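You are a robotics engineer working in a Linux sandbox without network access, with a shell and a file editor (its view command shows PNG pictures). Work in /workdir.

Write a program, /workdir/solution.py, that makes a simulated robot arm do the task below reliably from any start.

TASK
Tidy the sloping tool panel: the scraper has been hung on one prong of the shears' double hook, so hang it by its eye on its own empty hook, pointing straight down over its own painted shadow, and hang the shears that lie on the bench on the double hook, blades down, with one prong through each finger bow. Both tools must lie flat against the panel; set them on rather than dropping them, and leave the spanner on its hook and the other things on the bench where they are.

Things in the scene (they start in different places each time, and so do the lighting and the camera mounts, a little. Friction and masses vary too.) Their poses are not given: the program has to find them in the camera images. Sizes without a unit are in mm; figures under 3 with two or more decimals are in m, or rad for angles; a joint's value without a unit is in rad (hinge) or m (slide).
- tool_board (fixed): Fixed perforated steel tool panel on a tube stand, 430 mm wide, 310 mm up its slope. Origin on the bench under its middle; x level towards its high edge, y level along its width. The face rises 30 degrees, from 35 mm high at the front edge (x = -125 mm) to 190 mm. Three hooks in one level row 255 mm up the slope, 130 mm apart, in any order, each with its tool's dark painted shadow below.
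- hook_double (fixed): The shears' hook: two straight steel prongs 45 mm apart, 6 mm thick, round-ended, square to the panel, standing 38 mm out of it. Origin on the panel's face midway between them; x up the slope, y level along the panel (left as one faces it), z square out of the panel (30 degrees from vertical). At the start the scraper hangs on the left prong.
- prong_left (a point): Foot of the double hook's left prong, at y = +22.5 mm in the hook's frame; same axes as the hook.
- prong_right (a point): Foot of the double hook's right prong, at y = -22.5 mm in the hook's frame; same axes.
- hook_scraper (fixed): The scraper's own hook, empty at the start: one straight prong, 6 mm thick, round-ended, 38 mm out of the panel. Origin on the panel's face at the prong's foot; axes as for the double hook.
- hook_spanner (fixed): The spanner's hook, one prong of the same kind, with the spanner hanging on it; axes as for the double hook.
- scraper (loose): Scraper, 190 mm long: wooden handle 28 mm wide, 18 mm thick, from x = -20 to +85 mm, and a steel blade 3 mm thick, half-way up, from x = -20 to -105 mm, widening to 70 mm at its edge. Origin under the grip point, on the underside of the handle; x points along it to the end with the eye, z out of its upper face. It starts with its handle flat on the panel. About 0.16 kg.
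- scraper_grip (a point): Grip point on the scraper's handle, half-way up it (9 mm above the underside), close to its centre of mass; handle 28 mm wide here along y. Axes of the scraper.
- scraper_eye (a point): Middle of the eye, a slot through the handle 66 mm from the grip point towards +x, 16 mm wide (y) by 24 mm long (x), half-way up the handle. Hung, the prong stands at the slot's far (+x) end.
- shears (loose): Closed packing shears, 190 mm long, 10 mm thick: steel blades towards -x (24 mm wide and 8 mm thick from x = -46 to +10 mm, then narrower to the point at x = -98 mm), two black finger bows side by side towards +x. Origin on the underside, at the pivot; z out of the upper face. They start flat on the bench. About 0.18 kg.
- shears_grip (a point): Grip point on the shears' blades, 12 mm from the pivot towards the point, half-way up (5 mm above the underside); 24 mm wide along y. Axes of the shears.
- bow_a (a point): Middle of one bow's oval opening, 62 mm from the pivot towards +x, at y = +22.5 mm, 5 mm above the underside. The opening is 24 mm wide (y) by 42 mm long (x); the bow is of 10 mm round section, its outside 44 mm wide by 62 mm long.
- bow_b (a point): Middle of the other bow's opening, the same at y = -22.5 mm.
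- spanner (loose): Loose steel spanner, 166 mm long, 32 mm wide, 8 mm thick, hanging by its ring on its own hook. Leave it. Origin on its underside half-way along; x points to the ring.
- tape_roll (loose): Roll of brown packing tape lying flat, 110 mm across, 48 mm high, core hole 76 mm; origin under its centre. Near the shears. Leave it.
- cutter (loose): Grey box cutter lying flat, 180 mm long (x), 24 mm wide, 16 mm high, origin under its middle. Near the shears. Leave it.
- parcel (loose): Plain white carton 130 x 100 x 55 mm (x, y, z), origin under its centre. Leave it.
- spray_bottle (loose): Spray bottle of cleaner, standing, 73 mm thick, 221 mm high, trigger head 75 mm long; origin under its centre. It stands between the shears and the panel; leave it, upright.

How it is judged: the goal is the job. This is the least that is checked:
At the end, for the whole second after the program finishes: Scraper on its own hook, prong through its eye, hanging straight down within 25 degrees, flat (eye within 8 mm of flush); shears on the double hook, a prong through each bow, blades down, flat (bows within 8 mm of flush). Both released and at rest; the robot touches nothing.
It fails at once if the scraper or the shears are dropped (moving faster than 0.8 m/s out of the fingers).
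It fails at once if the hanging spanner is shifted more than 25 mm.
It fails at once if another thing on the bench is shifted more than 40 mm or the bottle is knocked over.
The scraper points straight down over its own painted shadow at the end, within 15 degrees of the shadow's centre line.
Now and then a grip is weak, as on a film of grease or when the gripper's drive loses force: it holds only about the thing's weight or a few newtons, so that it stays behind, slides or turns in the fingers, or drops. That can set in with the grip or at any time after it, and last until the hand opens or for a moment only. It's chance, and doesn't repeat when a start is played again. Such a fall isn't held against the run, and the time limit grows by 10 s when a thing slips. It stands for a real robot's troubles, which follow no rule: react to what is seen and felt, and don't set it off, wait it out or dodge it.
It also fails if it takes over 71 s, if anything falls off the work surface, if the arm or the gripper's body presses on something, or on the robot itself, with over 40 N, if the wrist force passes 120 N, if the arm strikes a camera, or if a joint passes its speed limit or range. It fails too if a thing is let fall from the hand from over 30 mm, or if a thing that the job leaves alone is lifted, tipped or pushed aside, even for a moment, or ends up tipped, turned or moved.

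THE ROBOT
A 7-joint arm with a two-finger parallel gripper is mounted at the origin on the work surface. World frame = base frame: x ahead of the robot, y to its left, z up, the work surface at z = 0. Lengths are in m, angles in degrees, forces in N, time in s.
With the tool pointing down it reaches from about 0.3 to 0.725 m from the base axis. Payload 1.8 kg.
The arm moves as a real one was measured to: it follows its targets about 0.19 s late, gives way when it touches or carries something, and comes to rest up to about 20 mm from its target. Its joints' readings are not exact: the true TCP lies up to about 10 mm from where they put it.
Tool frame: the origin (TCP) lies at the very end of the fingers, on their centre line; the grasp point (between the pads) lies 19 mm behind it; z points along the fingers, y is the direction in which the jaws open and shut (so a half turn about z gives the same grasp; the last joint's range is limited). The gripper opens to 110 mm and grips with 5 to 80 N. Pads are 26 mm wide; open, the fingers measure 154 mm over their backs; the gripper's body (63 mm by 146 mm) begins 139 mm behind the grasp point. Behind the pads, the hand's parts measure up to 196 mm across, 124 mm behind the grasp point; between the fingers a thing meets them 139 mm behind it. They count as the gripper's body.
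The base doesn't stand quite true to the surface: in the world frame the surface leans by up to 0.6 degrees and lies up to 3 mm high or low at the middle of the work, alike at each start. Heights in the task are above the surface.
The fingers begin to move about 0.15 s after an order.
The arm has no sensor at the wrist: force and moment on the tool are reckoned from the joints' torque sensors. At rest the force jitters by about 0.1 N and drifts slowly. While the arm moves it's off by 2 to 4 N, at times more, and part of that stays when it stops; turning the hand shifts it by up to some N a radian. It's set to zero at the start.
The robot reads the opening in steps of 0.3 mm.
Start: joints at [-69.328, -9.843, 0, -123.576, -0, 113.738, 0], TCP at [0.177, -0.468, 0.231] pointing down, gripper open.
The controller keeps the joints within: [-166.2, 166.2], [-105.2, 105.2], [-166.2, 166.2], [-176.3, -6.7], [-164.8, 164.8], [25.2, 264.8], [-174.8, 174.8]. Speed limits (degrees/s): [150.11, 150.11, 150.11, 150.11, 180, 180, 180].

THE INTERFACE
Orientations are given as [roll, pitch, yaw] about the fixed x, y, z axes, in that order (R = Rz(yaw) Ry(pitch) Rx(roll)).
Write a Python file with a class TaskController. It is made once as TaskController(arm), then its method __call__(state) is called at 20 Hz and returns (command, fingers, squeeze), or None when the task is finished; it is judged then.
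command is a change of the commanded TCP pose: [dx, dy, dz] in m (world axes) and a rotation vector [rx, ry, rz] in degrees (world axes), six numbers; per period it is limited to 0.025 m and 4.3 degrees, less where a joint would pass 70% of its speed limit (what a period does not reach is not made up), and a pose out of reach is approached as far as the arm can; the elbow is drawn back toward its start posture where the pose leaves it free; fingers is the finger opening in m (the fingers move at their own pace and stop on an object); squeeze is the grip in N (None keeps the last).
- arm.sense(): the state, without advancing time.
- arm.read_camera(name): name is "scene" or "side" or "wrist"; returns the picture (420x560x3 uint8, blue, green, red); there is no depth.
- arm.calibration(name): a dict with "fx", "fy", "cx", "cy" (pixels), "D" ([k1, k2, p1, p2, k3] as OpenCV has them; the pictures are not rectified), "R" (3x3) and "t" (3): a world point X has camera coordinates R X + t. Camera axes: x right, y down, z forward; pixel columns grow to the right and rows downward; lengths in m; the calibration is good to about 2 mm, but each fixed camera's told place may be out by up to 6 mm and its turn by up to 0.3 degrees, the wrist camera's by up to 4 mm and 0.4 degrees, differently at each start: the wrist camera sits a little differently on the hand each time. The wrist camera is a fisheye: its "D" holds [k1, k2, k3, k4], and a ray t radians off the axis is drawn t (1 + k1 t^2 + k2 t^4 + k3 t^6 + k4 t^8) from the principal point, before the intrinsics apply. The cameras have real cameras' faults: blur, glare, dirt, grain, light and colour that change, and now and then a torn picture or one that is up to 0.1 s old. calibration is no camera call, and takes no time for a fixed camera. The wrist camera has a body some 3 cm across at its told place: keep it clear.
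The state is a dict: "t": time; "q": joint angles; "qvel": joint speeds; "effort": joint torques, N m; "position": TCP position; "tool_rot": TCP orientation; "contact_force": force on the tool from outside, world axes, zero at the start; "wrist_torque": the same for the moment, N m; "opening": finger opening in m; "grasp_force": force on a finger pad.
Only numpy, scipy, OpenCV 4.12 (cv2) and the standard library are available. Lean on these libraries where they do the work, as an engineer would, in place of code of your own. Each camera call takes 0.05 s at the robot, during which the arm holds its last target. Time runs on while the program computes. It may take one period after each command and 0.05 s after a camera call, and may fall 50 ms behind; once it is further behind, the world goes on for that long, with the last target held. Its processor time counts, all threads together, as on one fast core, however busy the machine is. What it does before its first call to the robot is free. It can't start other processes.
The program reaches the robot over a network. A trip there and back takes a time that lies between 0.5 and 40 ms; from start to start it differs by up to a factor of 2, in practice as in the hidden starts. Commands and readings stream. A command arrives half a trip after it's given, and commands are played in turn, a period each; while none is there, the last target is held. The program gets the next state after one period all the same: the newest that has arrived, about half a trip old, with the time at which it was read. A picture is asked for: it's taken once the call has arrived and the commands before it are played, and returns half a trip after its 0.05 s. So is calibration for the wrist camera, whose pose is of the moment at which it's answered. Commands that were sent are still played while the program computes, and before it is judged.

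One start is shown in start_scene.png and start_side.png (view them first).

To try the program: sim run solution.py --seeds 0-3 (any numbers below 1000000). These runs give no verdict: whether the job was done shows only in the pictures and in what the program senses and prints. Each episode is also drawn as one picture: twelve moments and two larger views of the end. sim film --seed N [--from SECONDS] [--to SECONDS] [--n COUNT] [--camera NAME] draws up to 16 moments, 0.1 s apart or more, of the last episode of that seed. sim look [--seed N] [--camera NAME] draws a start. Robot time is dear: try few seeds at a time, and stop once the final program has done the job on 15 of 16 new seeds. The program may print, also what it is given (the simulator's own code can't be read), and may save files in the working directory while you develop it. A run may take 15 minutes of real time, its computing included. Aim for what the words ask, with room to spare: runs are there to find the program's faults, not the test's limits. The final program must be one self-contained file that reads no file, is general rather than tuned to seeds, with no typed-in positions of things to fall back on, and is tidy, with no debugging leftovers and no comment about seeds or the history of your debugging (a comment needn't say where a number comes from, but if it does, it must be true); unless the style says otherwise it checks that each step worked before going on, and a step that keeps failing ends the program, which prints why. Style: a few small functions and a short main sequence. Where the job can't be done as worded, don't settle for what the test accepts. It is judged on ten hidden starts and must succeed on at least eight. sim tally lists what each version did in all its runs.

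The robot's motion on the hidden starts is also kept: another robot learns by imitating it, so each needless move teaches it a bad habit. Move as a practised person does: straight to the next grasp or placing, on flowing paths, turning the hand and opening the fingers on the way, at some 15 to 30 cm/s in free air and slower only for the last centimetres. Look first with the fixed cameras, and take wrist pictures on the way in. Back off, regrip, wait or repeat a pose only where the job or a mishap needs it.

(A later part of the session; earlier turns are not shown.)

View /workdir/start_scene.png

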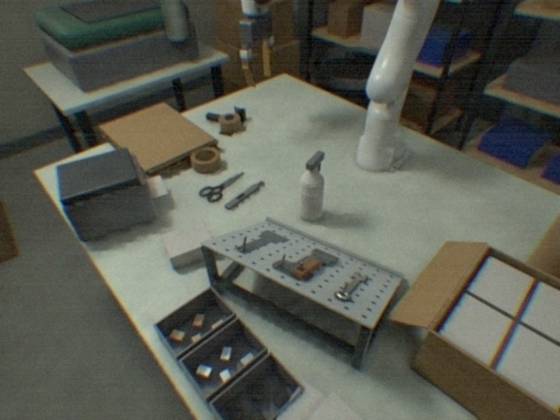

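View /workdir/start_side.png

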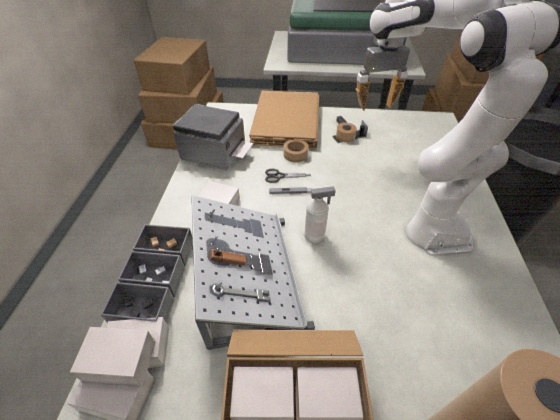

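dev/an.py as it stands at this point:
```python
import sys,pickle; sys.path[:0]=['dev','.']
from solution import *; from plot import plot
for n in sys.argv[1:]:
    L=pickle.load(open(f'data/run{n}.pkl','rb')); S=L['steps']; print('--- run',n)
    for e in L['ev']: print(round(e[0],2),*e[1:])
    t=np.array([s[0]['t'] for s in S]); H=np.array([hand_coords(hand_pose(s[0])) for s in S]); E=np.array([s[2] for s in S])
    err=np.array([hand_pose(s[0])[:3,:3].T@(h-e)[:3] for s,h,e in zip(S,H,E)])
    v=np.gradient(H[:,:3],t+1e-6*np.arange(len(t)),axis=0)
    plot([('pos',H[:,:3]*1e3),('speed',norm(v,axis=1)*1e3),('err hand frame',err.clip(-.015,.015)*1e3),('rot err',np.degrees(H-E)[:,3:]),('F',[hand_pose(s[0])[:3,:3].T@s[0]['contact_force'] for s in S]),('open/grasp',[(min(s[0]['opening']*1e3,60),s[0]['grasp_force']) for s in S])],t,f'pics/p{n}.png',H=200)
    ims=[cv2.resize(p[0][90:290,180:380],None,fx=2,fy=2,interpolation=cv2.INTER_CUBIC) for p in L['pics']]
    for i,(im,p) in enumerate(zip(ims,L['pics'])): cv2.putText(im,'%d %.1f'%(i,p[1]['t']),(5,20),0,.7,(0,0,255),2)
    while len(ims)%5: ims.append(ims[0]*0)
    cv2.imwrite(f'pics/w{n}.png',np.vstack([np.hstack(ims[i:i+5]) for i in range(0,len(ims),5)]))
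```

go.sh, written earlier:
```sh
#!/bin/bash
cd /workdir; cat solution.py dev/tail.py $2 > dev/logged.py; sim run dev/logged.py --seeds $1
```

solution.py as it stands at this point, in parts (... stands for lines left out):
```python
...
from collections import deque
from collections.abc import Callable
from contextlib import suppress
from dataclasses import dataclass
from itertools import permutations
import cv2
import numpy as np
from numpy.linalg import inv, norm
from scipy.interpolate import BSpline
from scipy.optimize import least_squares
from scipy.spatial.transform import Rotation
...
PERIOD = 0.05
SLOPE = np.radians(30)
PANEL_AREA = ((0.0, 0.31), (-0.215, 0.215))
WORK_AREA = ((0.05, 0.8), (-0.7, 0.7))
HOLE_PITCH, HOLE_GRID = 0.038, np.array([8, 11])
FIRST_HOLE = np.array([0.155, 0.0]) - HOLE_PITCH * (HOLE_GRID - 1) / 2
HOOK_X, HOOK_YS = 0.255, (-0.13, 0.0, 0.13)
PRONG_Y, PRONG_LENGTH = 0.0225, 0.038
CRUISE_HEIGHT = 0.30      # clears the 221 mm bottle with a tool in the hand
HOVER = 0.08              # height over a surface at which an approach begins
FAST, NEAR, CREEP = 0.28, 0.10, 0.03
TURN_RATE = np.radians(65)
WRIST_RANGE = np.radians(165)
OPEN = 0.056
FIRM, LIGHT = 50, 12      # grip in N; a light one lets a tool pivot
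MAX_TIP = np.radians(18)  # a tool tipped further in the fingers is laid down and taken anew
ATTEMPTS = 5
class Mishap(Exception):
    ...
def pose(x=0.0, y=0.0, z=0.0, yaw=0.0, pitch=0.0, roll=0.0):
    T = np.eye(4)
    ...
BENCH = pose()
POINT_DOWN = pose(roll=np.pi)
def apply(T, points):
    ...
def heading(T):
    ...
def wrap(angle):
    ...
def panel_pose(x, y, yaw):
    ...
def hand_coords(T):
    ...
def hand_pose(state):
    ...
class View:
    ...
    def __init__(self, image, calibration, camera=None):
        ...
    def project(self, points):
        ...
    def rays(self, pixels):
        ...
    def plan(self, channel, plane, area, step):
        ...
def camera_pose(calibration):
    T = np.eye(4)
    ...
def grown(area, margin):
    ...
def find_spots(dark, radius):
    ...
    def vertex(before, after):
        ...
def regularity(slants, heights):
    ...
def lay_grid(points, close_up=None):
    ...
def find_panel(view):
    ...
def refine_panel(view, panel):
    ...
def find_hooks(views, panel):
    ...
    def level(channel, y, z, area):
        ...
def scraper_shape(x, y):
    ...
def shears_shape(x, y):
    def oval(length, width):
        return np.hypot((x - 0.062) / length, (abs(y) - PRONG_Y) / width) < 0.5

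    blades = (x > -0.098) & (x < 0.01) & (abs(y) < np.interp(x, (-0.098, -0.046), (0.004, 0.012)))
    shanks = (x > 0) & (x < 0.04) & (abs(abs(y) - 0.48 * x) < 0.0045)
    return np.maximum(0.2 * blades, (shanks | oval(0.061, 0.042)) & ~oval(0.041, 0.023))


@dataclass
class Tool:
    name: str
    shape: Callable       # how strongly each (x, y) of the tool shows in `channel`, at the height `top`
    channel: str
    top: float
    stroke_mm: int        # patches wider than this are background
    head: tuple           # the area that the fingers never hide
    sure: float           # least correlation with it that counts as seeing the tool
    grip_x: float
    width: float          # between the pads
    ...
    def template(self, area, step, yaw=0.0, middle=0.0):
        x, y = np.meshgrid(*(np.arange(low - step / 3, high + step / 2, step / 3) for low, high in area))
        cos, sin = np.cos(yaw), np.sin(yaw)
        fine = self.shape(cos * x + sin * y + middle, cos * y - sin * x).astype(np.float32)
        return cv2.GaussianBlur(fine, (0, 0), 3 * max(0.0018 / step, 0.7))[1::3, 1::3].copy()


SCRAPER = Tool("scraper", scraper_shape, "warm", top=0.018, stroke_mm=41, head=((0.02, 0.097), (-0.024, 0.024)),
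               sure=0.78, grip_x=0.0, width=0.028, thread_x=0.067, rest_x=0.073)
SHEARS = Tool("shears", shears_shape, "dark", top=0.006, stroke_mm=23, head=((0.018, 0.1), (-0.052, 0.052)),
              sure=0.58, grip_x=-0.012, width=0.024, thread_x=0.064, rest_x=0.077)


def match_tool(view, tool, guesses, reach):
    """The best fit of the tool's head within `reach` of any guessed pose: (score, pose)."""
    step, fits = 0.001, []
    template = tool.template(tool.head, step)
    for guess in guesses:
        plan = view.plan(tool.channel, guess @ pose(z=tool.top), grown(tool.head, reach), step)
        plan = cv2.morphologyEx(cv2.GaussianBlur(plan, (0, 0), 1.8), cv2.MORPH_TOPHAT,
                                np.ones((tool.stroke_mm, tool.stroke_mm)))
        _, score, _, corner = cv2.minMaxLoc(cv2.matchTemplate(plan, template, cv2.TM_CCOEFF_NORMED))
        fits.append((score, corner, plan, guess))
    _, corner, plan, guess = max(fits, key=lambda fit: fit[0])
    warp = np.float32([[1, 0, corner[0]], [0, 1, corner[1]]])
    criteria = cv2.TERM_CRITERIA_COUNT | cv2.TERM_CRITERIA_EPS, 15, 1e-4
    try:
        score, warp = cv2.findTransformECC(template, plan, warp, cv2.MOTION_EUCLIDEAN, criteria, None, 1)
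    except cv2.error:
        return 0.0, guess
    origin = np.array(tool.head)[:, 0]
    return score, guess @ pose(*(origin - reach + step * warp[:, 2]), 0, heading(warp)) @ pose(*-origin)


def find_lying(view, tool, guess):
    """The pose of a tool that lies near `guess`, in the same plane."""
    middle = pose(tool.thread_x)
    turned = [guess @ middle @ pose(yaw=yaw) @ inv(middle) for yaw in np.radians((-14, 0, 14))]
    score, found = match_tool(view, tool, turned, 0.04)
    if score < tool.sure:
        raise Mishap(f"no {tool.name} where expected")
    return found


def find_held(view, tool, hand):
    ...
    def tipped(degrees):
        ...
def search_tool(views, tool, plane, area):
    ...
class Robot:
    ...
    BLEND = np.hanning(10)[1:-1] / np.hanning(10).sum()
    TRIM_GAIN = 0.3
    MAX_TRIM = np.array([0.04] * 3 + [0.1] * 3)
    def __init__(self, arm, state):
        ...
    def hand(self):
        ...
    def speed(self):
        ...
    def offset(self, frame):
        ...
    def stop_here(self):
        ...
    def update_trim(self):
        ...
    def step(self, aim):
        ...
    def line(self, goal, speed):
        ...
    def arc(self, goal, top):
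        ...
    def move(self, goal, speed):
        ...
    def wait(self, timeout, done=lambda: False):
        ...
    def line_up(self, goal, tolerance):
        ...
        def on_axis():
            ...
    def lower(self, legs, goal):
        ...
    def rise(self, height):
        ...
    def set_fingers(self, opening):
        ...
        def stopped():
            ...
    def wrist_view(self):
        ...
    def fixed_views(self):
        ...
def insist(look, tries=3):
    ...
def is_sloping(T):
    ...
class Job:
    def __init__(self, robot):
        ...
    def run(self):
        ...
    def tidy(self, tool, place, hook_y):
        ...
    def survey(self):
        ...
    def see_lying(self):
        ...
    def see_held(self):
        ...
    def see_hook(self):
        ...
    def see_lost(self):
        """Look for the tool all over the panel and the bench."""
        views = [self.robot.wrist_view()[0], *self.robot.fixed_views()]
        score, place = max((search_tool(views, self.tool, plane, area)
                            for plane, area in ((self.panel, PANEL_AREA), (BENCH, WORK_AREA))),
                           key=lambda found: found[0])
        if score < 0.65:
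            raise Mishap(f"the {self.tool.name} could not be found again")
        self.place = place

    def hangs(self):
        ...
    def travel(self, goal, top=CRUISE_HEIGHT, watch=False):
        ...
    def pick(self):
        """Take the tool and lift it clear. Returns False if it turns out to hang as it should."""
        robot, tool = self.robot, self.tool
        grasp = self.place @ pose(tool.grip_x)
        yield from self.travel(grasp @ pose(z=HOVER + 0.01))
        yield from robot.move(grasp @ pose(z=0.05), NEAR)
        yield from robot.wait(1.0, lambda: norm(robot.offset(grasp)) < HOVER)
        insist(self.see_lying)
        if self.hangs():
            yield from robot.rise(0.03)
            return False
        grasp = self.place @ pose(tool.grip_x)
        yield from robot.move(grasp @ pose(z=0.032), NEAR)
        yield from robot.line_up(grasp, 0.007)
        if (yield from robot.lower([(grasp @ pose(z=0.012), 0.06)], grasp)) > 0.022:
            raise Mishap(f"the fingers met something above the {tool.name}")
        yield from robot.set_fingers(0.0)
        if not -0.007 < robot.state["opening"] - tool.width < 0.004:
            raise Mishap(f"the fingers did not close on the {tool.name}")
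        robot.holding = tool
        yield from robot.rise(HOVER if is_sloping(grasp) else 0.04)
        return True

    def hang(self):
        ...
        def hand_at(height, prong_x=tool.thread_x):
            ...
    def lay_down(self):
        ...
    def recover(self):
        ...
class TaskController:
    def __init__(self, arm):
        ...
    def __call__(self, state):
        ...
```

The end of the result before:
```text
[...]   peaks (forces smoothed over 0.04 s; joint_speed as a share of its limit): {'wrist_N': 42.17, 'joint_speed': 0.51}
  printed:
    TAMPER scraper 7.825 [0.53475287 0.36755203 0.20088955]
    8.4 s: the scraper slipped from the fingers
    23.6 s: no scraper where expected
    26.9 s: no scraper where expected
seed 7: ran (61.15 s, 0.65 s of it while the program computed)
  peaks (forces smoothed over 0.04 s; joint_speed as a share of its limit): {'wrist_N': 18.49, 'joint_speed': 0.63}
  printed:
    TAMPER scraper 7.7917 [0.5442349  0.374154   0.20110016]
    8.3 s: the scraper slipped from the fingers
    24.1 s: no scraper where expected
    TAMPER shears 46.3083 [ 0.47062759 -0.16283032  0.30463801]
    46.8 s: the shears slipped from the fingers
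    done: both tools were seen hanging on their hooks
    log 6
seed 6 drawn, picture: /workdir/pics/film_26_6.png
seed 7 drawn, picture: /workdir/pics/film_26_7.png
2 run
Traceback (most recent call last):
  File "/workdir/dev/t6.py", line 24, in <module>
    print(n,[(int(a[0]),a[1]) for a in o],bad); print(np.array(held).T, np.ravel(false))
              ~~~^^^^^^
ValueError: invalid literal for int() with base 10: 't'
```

```bash
cd /workdir; python3 dev/an.py 6 | grep -v score; sim film --seed 6 --from 7.5 --to 33 --n 16 --camera side
```

View /workdir/pics/film_26_6.png

View /workdir/pics/w6.png

```text
--- run 6
0.11 search_tool (0.86, [468.4, -302.2, 0.0, -72.0, 0.0, 0.0]) -1
4.59 refine_panel [8.4, 1.8, 1.1, 0.5, -0.3, 0.6] 0
4.59 find_lying [-1.7, 0.4, 0.0, -0.3, 0.0, 0.0] 0
4.59 HANGS (False, [-1.7, 152.6, -0.0, -0.3, 0.0, -0.0]) -1
6.09 touch [0.5, 0.3, -2.1, 0.0, -0.0, 0.0] -1
9.54 refine_panel [-1.1, -3.0, 1.3, 0.0, -0.3, -0.6] 1
9.54 find_lying FAIL no scraper where expected 1
9.59 refine_panel [0.0, -0.0, -0.2, 0.0, 0.1, 0.0] 2
9.59 find_lying FAIL no scraper where expected 2
9.75 search_tool (0.81, [578.0, 330.1, 115.6, -159.9, 30.5, 0.3]) 3
9.75 search_tool (0.56, [558.0, 268.0, 0.0, 180.0, 0.0, 0.0]) 3
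13.45 refine_panel [0.1, 1.0, 0.8, 0.0, -0.4, 0.5] 4
13.45 find_lying [-21.3, 1.6, 0.0, -0.3, 0.0, -0.0] 4
13.45 HANGS (False, [-154.7, 43.8, 0.0, 179.7, 0.0, 0.0]) -1
15.4 touch [-0.7, 1.8, -1.9, -1.7, -0.1, 1.3] -1
19.75 refine_panel [0.4, -5.7, -0.2, -1.9, -0.4, -1.2] 5
19.75 find_held [3.5, 1.6, -0.0, 1.2, 0.0, 0.0] 5
20.7 refine_panel [-1.3, 6.1, -0.1, 1.9, 0.7, 1.0] 6
20.7 find_held [3.2, 1.2, 0.0, 1.6, 0.0, -0.0] 6
22.75 touch [2.1, 1.0, 3.7, 0.7, -0.2, 0.2] -1
24.0 refine_panel [-0.2, -0.3, 0.0, -0.0, -0.1, -0.1] 7
24.0 find_lying FAIL no scraper where expected 7
24.05 refine_panel [0.1, -0.2, 0.1, 0.0, -0.2, -0.0] 8
24.05 find_lying FAIL no scraper where expected 8
24.11 refine_panel [-0.1, -0.1, -0.2, 0.0, 0.0, -0.1] 9
24.11 find_lying FAIL no scraper where expected 9
24.96 refine_panel [0.9, -0.6, 0.0, -0.0, 0.2, -0.1] 10
24.96 find_lying FAIL no scraper where expected 10
25.01 refine_panel [-0.6, 0.1, -0.3, 0.0, 0.1, -0.0] 11
25.01 find_lying FAIL no scraper where expected 11
25.16 search_tool (0.81, [544.0, 271.2, 85.1, -159.9, 30.5, 0.3]) 12
25.16 search_tool (0.64, [474.0, 224.0, 0.0, 0.0, 0.0, 0.0]) 12
28.86 refine_panel [-1.3, 2.6, 1.7, 0.1, -0.2, 0.8] 13
28.86 find_lying [3.8, -1.2, 0.0, 0.8, 0.0, 0.0] 13
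28.86 HANGS (False, [-239.8, 1.2, -0.0, -179.2, 0.0, 0.0]) -1
30.41 touch [-1.1, 2.0, -1.0, -5.0, 0.4, 2.9] -1
34.81 refine_panel [2.4, -3.9, -1.2, -0.2, 0.1, -0.7] 14
34.81 find_held [6.0, 2.1, -0.0, 2.3, 0.0, 0.0] 14
35.76 refine_panel [-0.9, 1.8, 0.0, 0.1, 0.0, 0.1] 15
35.76 find_held [6.0, 2.0, -0.0, 2.5, 0.0, 0.0] 15
37.31 touch [0.4, -0.3, -0.1, 0.5, 0.0, 0.0] -1
38.56 refine_panel [-0.7, 0.5, 0.1, 0.0, -0.2, 0.0] 16
38.56 find_lying [-1.9, -0.2, -0.0, 3.8, 0.0, 0.0] 16
38.56 HANGS (True, [-2.1, 4.6, -0.0, 3.8, 0.0, 0.0]) -1
42.01 find_lying [14.8, -2.7, 0.0, 4.5, 0.0, 0.0] 17
42.01 HANGS (False, [-437.2, -733.7, 63.3, -88.0, 1.3, -30.7]) -1
43.86 touch [-0.1, 1.7, 0.5, 0.1, 0.2, 0.3] -1
45.01 find_held [8.3, 0.6, 0.0, -0.5, 0.0, 0.0] 18
47.92 search_tool (0.43, [513.0, 309.9, 75.3, -43.5, -14.9, 27.2]) 19
47.92 search_tool (0.85, [447.0, -33.1, 0.0, 12.0, 0.0, 0.0]) 19
49.79 find_lying [8.9, -10.9, 0.0, 0.9, 0.0, 0.0] 20
49.79 HANGS (False, [-302.7, -403.9, -16.0, -8.4, 30.5, -4.2]) -1
51.54 touch [0.8, -0.3, 0.6, -0.0, 0.0, 0.0] -1
52.69 find_held [9.3, 0.7, 0.0, 1.3, 0.0, 0.0] 21
54.49 find_held [9.7, 1.4, 0.0, 1.1, 0.0, 0.0] 22
55.75 refine_panel [1.2, 1.5, -1.1, -0.0, 0.3, 0.2] 23
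55.75 find_held [9.3, 1.9, 0.0, 0.8, 0.0, 0.0] 23
56.4 refine_panel [-0.1, 0.4, 0.2, -0.0, -0.2, 0.1] 24
56.4 find_held [9.2, 1.8, -0.0, 0.9, 0.0, 0.0] 24
58.1 touch [0.0, -0.1, -0.8, -0.0, 0.0, 0.0] -1
59.35 refine_panel [-0.8, 0.2, -0.2, 0.0, -0.0, 0.1] 25
59.35 find_lying [-4.7, 1.6, -0.0, -0.3, 0.0, -0.0] 25
59.35 HANGS (True, [-4.7, 1.2, -0.0, -0.3, 0.0, 0.0]) -1
picture: /workdir/pics/part_0_6.png
```

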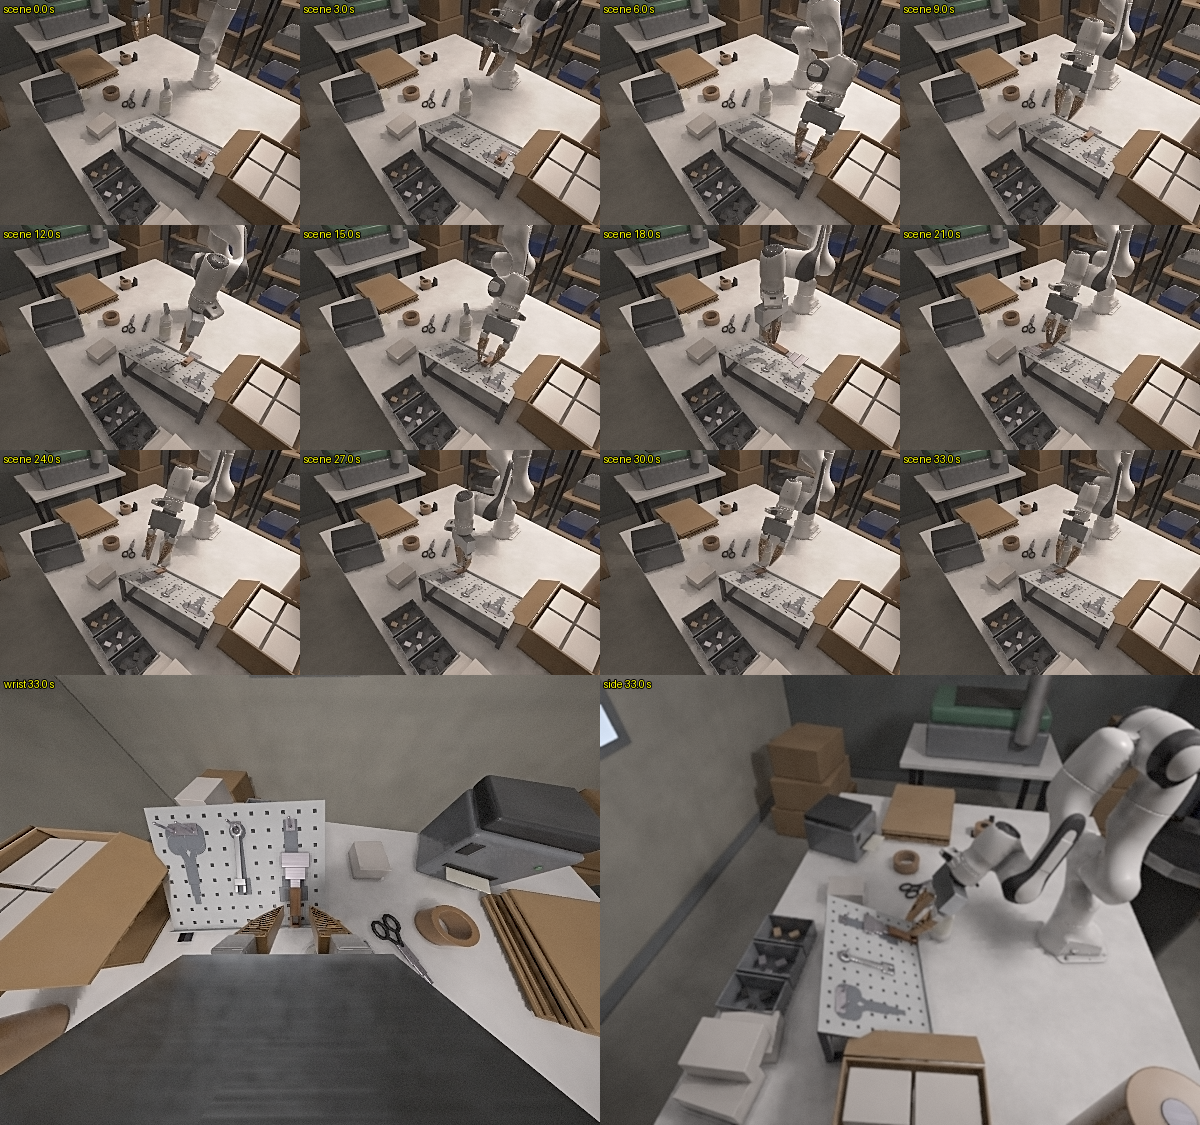

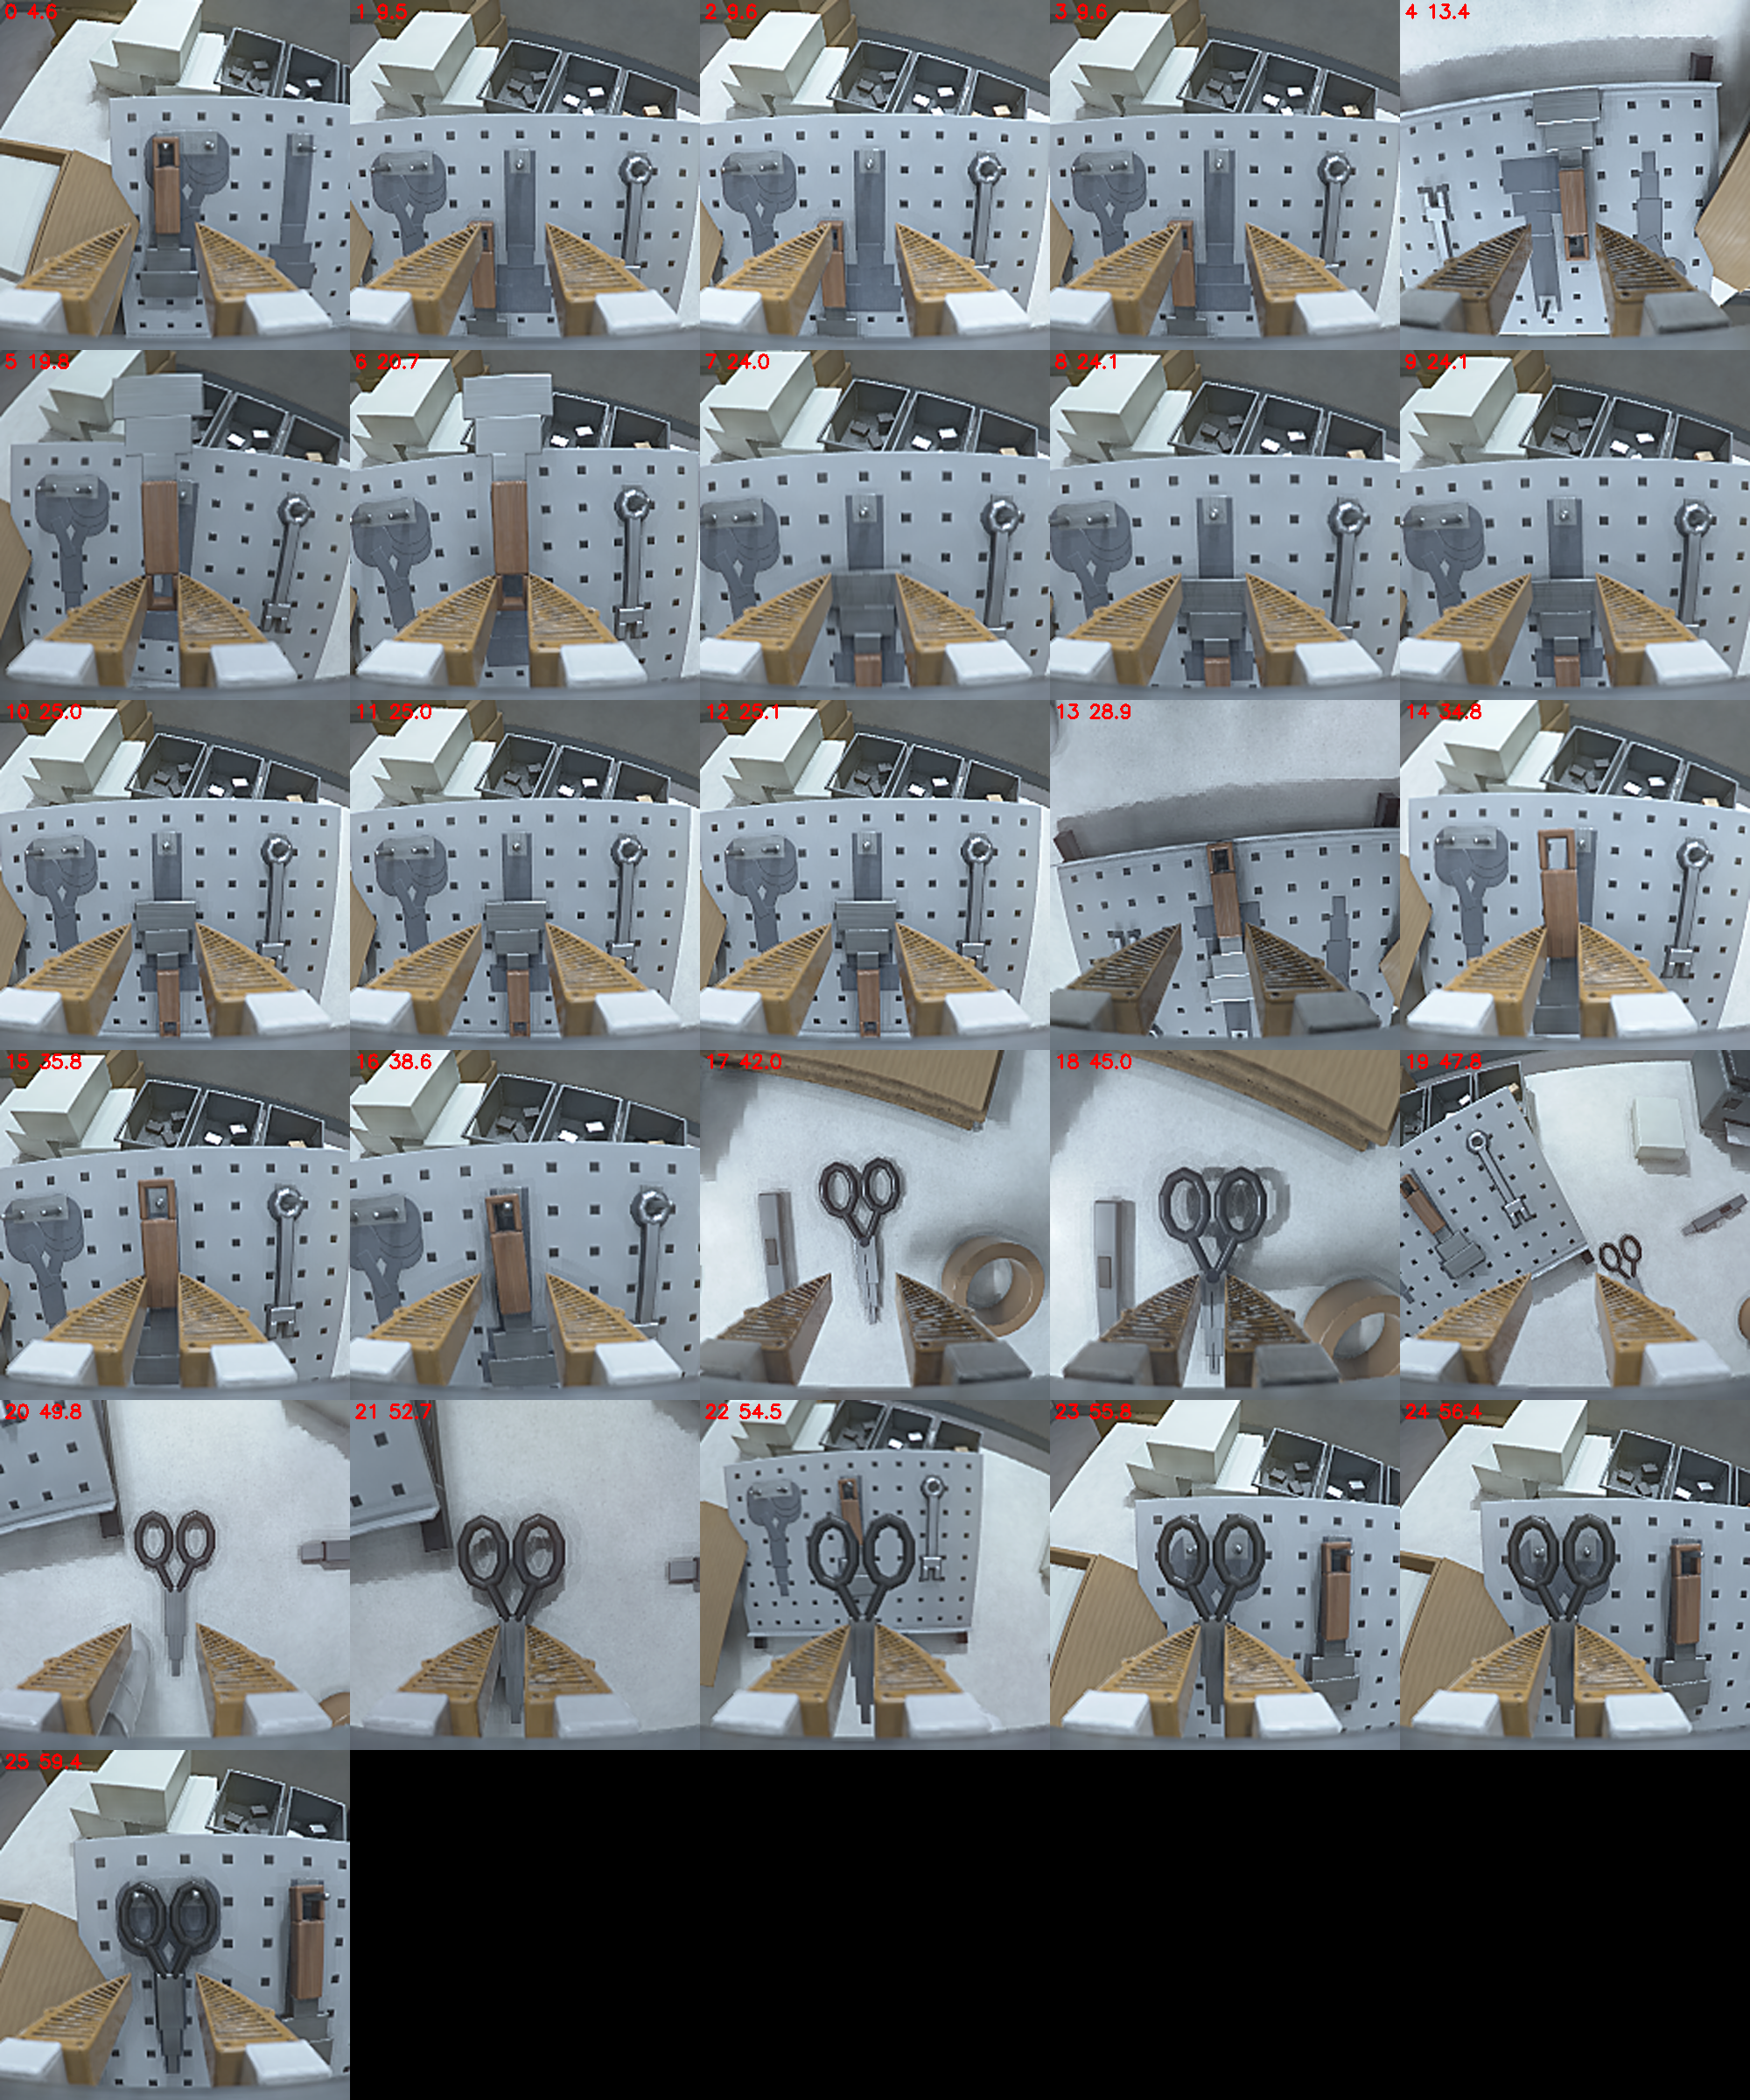

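```bash
cd /workdir; cat > dev/t7.py <<'E'
import sys,pickle,time; sys.path.insert(0,'.')
import solution as S
from solution import *
np.set_printoptions(precision=2,suppress=True,linewidth=220)
FL=pose(.065,yaw=np.pi)
def mk(im,c,T,mode):
    v=View(im,c,T); b,g,r=cv2.split(im.astype('f4'))
    if mode==1: v.warm=(r-b)/(cv2.blur(r+b,(41,41))+30)
    if mode==2: v.warm=(r-g)/(cv2.blur(r+b,(41,41))+30)*2
    if mode==3: v.warm=(r/r.mean()-b/b.mean())*.5
    return v
for mode in (0,1,2,3):
    o=[]
    for i in range(16):
        d=pickle.load(open(f'data/cap{i}.pkl','rb')); V=[mk(d[c][1],d[c+'_cal'],None,mode) for c in('side','scene')]
        P=panel_pose(*find_panel(V[0])[0]); y,_=find_hooks(V,P); T=P@pose(.18,y+.0225)
        s,F=search_tool(V,SCRAPER,P,PANEL_AREA)
        o.append([match_tool(v,SCRAPER,[G],.02)[0] for v in V for G in (T,T@FL)]+[s,np.cos(heading(inv(P)@F)),search_tool(V,SCRAPER,BENCH,WORK_AREA)[0]])
    print(mode); print(np.array(o).T); o=[]
    for n in range(7):
        L=pickle.load(open(f'data/run{n}.pkl','rb'))
        for k in (0,1,2,3):
            p=L['pics'][k]; H=hand_pose(p[1]); v=mk(p[0],L['wrist'],H@L['mount'],mode)
            if k==0 or (n==6 and k==3):
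                P=refine_panel(v,panel_pose(*find_panel(View(L['fixed'][0][0],L['side']))[0])); T=P@pose(.18,(inv(P)@H)[1,3]) if k==0 else P@pose(.105,.044)
                o.append([match_tool(v,SCRAPER,[G],.02)[0] for G in (T,T@FL)])
    print(np.array(o).T)
E
python3 dev/t7.py
```

```text
0
[[ 0.85  0.71  0.72  0.8   0.83  0.79  0.84  0.87  0.84  0.86  0.78  0.83  0.83  0.81  0.82  0.86]
 [ 0.79  0.71  0.77  0.76  0.77  0.76  0.8   0.79  0.79  0.73  0.74  0.79  0.78  0.8   0.8   0.79]
 [ 0.69  0.58  0.69  0.59  0.69  0.74  0.66  0.68  0.    0.91  0.69  0.75  0.55  0.94  0.63  0.52]
 [ 0.73  0.79  0.78  0.78  0.77  0.78  0.77  0.78  0.8   0.76  0.8   0.78  0.78  0.78  0.77  0.75]
 [ 0.78  0.72  0.78  0.76  0.77  0.78  0.81  0.8   0.74  0.72  0.71  0.81  0.78  0.8   0.8   0.77]
 [-1.   -1.   -1.   -1.   -1.    1.   -1.   -1.   -1.   -1.   -0.98  1.   -1.   -1.   -1.   -1.  ]
 [ 0.48  0.42  0.48  0.48  0.67  0.57  0.51  0.52  0.44  0.44  0.45  0.57  0.44  0.46  0.56  0.54]]
[[0.98 0.97 0.99 0.99 0.99 0.99 0.99 0.7 ]
 [0.79 0.83 0.81 0.81 0.85 0.82 0.81 0.78]]
1
[[ 0.9   0.69  0.82  0.8   0.93  0.8   0.92  0.9   0.9   0.87  0.76  0.89  0.84  0.89  0.91  0.9 ]
 [ 0.8   0.77  0.78  0.77  0.79  0.77  0.8   0.77  0.79  0.75  0.76  0.77  0.76  0.8   0.79  0.8 ]
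 [ 0.7   0.54  0.55  0.67  0.7   0.74  0.69  0.65  0.65  0.54  0.72  0.72  0.6   0.72  0.68  0.57]
 [ 0.72  0.79  0.77  0.78  0.76  0.77  0.77  0.77  0.79  0.76  0.78  0.76  0.79  0.78  0.77  0.75]
 [ 0.77  0.65  0.75  0.73  0.75  0.73  0.8   0.79  0.72  0.74  0.69  0.81  0.78  0.8   0.8   0.77]
 [ 1.   -1.   -1.   -1.   -1.    1.    1.   -1.   -1.    1.    1.    1.   -1.    1.   -1.   -1.  ]
 [ 0.43  0.36  0.43  0.45  0.45  0.46  0.46  0.43  0.55  0.39  0.44  0.44  0.43  0.42  0.44  0.44]]
[[0.99 0.98 0.98 0.99 0.99 0.99 0.98 0.45]
 [0.79 0.83 0.81 0.83 0.87 0.81 0.8  0.81]]
2
[[ 0.89  0.69  0.8   0.77  0.91  0.81  0.91  0.88  0.89  0.87  0.74  0.88  0.83  0.87  0.9   0.88]
 [ 0.8   0.76  0.78  0.76  0.77  0.77  0.8   0.78  0.78  0.75  0.75  0.77  0.76  0.79  0.79  0.8 ]
 [ 0.71  0.6   0.59  0.67  0.74  0.75  0.72  0.7   0.68  0.66  0.69  0.74  0.59  0.73  0.7   0.67]
 [ 0.73  0.79  0.78  0.78  0.78  0.79  0.77  0.77  0.79  0.78  0.78  0.77  0.78  0.79  0.77  0.76]
 [ 0.77  0.69  0.77  0.78  0.83  0.74  0.83  0.81  0.76  0.78  0.72  0.83  0.81  0.82  0.84  0.79]
 [-1.   -1.   -1.   -1.   -1.   -1.    1.   -1.   -1.    1.   -0.98  1.   -1.    1.   -1.   -1.  ]
 [ 0.47  0.41  0.45  0.44  0.48  0.56  0.44  0.46  0.55  0.43  0.45  0.45  0.43  0.4   0.44  0.46]]
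[[0.99 0.97 0.99 0.99 0.99 0.99 0.98 0.61]
 [0.79 0.82 0.81 0.83 0.87 0.81 0.81 0.81]]
3
[[ 0.88  0.71  0.8   0.81  0.89  0.8   0.9   0.88  0.88  0.87  0.78  0.87  0.83  0.88  0.89  0.89]
 [ 0.79  0.74  0.78  0.76  0.76  0.76  0.78  0.77  0.78  0.74  0.75  0.78  0.76  0.78  0.78  0.79]
 [ 0.66  0.58  0.54  0.67  0.72  0.76  0.7   0.58  0.64  0.6   0.73  0.72  0.65  0.71  0.68  0.47]
 [ 0.72  0.79  0.78  0.78  0.76  0.79  0.78  0.78  0.78  0.76  0.8   0.77  0.78  0.78  0.77  0.75]
 [ 0.79  0.67  0.78  0.77  0.77  0.77  0.82  0.79  0.74  0.76  0.73  0.81  0.8   0.8   0.79  0.78]
 [-1.   -1.   -1.   -1.   -1.   -1.    1.   -1.   -1.    1.   -0.98  1.   -1.    1.   -1.   -1.  ]
 [ 0.43  0.43  0.43  0.52  0.51  0.49  0.5   0.54  0.57  0.45  0.49  0.43  0.44  0.41  0.54  0.49]]
[[0.99 0.99 0.99 0.99 0.99 0.99 0.99 0.68]
 [0.79 0.82 0.8  0.82 0.85 0.81 0.81 0.8 ]]
```

```bash
cd /workdir; python3 - <<'E'
s=open('solution.py').read()
def rep(a,b):
    global s
    assert s.count(a)==1,(a,s.count(a)); s=s.replace(a,b)
rep('''    grip_x: float
''','''    alike: tuple          # the poses, in its own frame, in which it looks the same from afar
    grip_x: float
''')
a=s.index("SCRAPER = Tool"); b=s.index("def match_tool")
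s=s[:a]+'''SCRAPER = Tool("scraper", scraper_shape, "warm", top=0.018, stroke_mm=41,
               head=((0.02, 0.097), (-0.024, 0.024)), sure=0.8, alike=(pose(), pose(0.065, yaw=np.pi)),
               grip_x=0.0, width=0.028, thread_x=0.067, rest_x=0.073)
SHEARS = Tool("shears", shears_shape, "dark", top=0.006, stroke_mm=23,
              head=((0.018, 0.1), (-0.052, 0.052)), sure=0.58, alike=(pose(),),
              grip_x=-0.012, width=0.024, thread_x=0.064, rest_x=0.077)


'''+s[b:]
rep('''    turned = [guess @ middle @ pose(yaw=yaw) @ inv(middle) for yaw in np.radians((-14, 0, 14))]
    score, found = match_tool(view, tool, turned, 0.04)
''','''    turns = [middle @ pose(yaw=yaw) @ inv(middle) for yaw in np.radians((-14, 0, 14))]
    score, found = max((match_tool(view, tool, [guess @ way @ turn for turn in turns], 0.04) for way in tool.alike),
                       key=lambda fit: fit[0])
''')
rep('''        self.place = place

''','''        self.place = max((place @ way for way in self.tool.alike), key=lambda T: T[:3, 0] @ self.robot.hand[:3, 0])

''')
rep('''        grasp = self.place @ pose(tool.grip_x)
        yield from self.travel(grasp @ pose(z=HOVER + 0.01))
        yield from robot.move(grasp @ pose(z=0.05), NEAR)
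        yield from robot.wait(1.0, lambda: norm(robot.offset(grasp)) < HOVER)
        insist(self.see_lying)
        if self.hangs():
            yield from robot.rise(0.03)
            return False
        grasp = self.place @ pose(tool.grip_x)
''','''        for _ in range(2):    # once more if the tool proves to lie the other way round
            grasp = self.place @ pose(tool.grip_x)
            yield from self.travel(grasp @ pose(z=HOVER + 0.01))
            yield from robot.move(grasp @ pose(z=0.055), NEAR)
            yield from robot.wait(1.0, lambda: norm(robot.offset(grasp)) < HOVER + 0.005)
            insist(self.see_lying)
            if self.place[:3, 0] @ grasp[:3, 0] > 0:
                break
        else:
            raise Mishap(f"it is not clear which way the {tool.name} lies")
        if self.hangs():
            return False
        grasp = self.place @ pose(tool.grip_x)
''')
open('solution.py','w').write(s)
E
cat > dev/sum.py <<'E'
import sys,pickle
for n in sys.argv[1:]:
    L=pickle.load(open(f'data/run{n}.pkl','rb')); ev=L['ev']
    print('run',n,'pics',len(L['pics']),'touch',[e[2][:3] for e in ev if e[1]=='touch'],'\n   hang',[e[2][1][:2]+e[2][1][3:4] for e in ev if e[1]=='HANGS' and e[2][0]],'fails',[(round(e[0],1),e[2]) for e in ev if isinstance(e[2],str)],'tips',[e[2][4] for e in ev if e[1]=='find_held' and not isinstance(e[2],str) and abs(e[2][4])>1])
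    sc={}
    for e in ev:
        if 'score' in e[1]: sc[e[3]]=max(sc.get(e[3],0),e[2])
    print('   scores',[round(float(x),2) for x in sc.values()])
E
dev/go.sh 6-13 | grep -v drawn;  python3 dev/sum.py $(seq 7 14)
```

```text
seed 6: ran (54.17 s, 0.52 s of it while the program computed)
  peaks (forces smoothed over 0.04 s; joint_speed as a share of its limit): {'wrist_N': 13.94, 'joint_speed': 0.52}
  printed:
    19.4 s: the shears slipped from the fingers
    28.4 s: the shears turned in the fingers
    48.9 s: no shears where expected
    50.8 s: no shears where expected
    52.8 s: no shears where expected
    giving up: the shears could not be hung in 5 attempts
    log 13
seed 7: ran (28.31 s, 0.24 s of it while the program computed)
  peaks (forces smoothed over 0.04 s; joint_speed as a share of its limit): {'wrist_N': 12.83, 'joint_speed': 0.42}
  printed:
    done: both tools were seen hanging on their hooks
    log 9
seed 8: ran (27.79 s, 0.12 s of it while the program computed)
  peaks (forces smoothed over 0.04 s; joint_speed as a share of its limit): {'wrist_N': 12.26, 'joint_speed': 0.35}
  printed:
    done: both tools were seen hanging on their hooks
    log 8
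seed 9: ran (27.41 s, 0.19 s of it while the program computed)
  peaks (forces smoothed over 0.04 s; joint_speed as a share of its limit): {'wrist_N': 11.73, 'joint_speed': 0.28}
  printed:
    done: both tools were seen hanging on their hooks
    log 7
seed 10: ran (27.57 s, 0.15 s of it while the program computed)
  peaks (forces smoothed over 0.04 s; joint_speed as a share of its limit): {'wrist_N': 12.68, 'joint_speed': 0.35}
  printed:
    done: both tools were seen hanging on their hooks
    log 10
seed 11: ran (25.63 s, 0.12 s of it while the program computed)
  peaks (forces smoothed over 0.04 s; joint_speed as a share of its limit): {'wrist_N': 13.0, 'joint_speed': 0.34}
  printed:
    done: both tools were seen hanging on their hooks
    log 12
seed 12: ran (27.79 s, 0.17 s of it while the program computed)
  peaks (forces smoothed over 0.04 s; joint_speed as a share of its limit): {'wrist_N': 11.39, 'joint_speed': 0.48}
  printed:
    done: both tools were seen hanging on their hooks
    log 11
seed 13: ran (27.85 s, 0.17 s of it while the program computed)
  peaks (forces smoothed over 0.04 s; joint_speed as a share of its limit): {'wrist_N': 12.88, 'joint_speed': 0.48}
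  printed:
    done: both tools were seen hanging on their hooks
    log 14
8 run
run 7 pics 10 touch [[-1.7, -0.8, -2.1], [0.4, -0.5, -1.4], [-0.2, -2.5, 0.4], [1.8, 0.8, -1.2]] 
   hang [[-1.4, -1.3, 0.8], [-3.6, -2.9, 1.1]] fails [] tips []
   scores [0.98, 1.0, 1.0, 0.99, 0.87, 0.79, 0.89, 0.76, 0.69, 0.73]
run 8 pics 10 touch [[0.6, 0.6, -2.3], [0.4, -0.3, -1.2], [0.8, 1.7, 0.8], [0.6, 0.1, -0.1]] 
   hang [[-1.5, -2.3, 0.9], [-0.8, 0.9, -0.2]] fails [] tips []
   scores [0.99, 0.95, 0.98, 0.98, 0.87, 0.79, 0.93, 0.72, 0.78, 0.64]
run 9 pics 10 touch [[0.6, 0.5, -2.1], [1.6, -1.5, -1.2], [0.1, 1.7, 0.6], [1.7, 0.7, -0.5]] 
   hang [[-1.4, -3.2, 0.0], [-5.1, 1.5, 0.2]] fails [] tips []
   scores [0.99, 0.99, 0.99, 0.99, 0.87, 0.78, 0.9, 0.8, 0.81, 0.71]
run 10 pics 10 touch [[0.3, 0.3, 0.5], [0.3, -0.1, 1.9], [1.1, 1.6, 0.7], [3.2, -0.0, 2.0]] 
   hang [[-1.7, -1.2, 0.2], [-3.1, -2.4, 0.9]] fails [] tips []
   scores [0.99, 0.99, 0.99, 0.99, 0.93, 0.86, 0.87, 0.7, 0.68, 0.78]
run 11 pics 10 touch [[0.5, 0.4, -3.7], [1.2, -1.5, -2.9], [1.6, -0.8, 0.2], [1.4, 0.6, -2.4]] 
   hang [[-1.5, -2.5, -0.0], [-2.6, 2.9, -2.2]] fails [] tips []
   scores [0.99, 0.99, 0.99, 0.99, 0.85, 0.7, 0.85, 0.8, 0.75, 0.79]
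run 12 pics 10 touch [[0.4, 0.9, 0.3], [1.7, -0.0, 1.5], [1.6, 0.1, 0.8], [4.1, 0.5, 0.2]] 
   hang [[-1.6, -0.1, 1.1], [-1.2, 0.6, 0.8]] fails [] tips []
   scores [0.98, 0.97, 0.97, 0.98, 0.91, 0.84, 0.86, 0.77, 0.75, 0.63]
run 13 pics 37 touch [[0.2, 0.9, -3.9], [1.4, 0.1, -3.1], [1.2, -2.1, 0.4], [-0.8, -1.2, -0.3], [0.0, -0.2, 0.3], [-0.6, -1.7, -0.2], [0.5, 0.4, -3.7]] 
   hang [[-2.5, -0.6, 1.1]] fails [(27.6, 'FAIL the wrist picture does not fit the panel'), (27.6, 'FAIL the wrist picture does not fit the panel'), (28.3, 'FAIL the shears turned in the fingers'), (28.4, 'FAIL the shears turned in the fingers'), (28.4, 'FAIL the shears turned in the fingers'), (48.8, 'FAIL no shears where expected'), (48.8, 'FAIL no shears where expected'), (48.9, 'FAIL no shears where expected'), (49.7, 'FAIL no shears where expected'), (49.8, 'FAIL no shears where expected'), (50.6, 'FAIL no shears where expected'), (50.7, 'FAIL no shears where expected'), (50.8, 'FAIL no shears where expected'), (51.9, 'FAIL no shears where expected'), (52.0, 'FAIL no shears where expected'), (52.7, 'FAIL no shears where expected'), (52.8, 'FAIL no shears where expected'), (52.8, 'FAIL no shears where expected')] tips [13.0]
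   scores [0.87, 0.82, 0.84, 0.86, 0.77, 0.73, 0.68, 0.73, 0.75, 0.8, 0.65, 0.56, 0.54, 0.55, 0.72, 0.71, 0.74, 0.83, 0.69, 0.6, 0.52, 0.5, 0.51, 0.48, 0.49, 0.51, 0.49, 0.48, 0.53, 0.52, 0.52, 0.51, 0.5]
run 14 pics 10 touch [[0.5, 0.8, -2.7], [1.5, 0.2, -1.1], [1.3, -1.0, 0.4], [2.0, 1.0, -1.4]] 
   hang [[-1.5, -2.0, -0.2], [-4.0, -0.2, 0.3]] fails [] tips []
   scores [0.99, 0.99, 0.99, 0.99, 0.84, 0.8, 0.89, 0.77, 0.73, 0.78]
```

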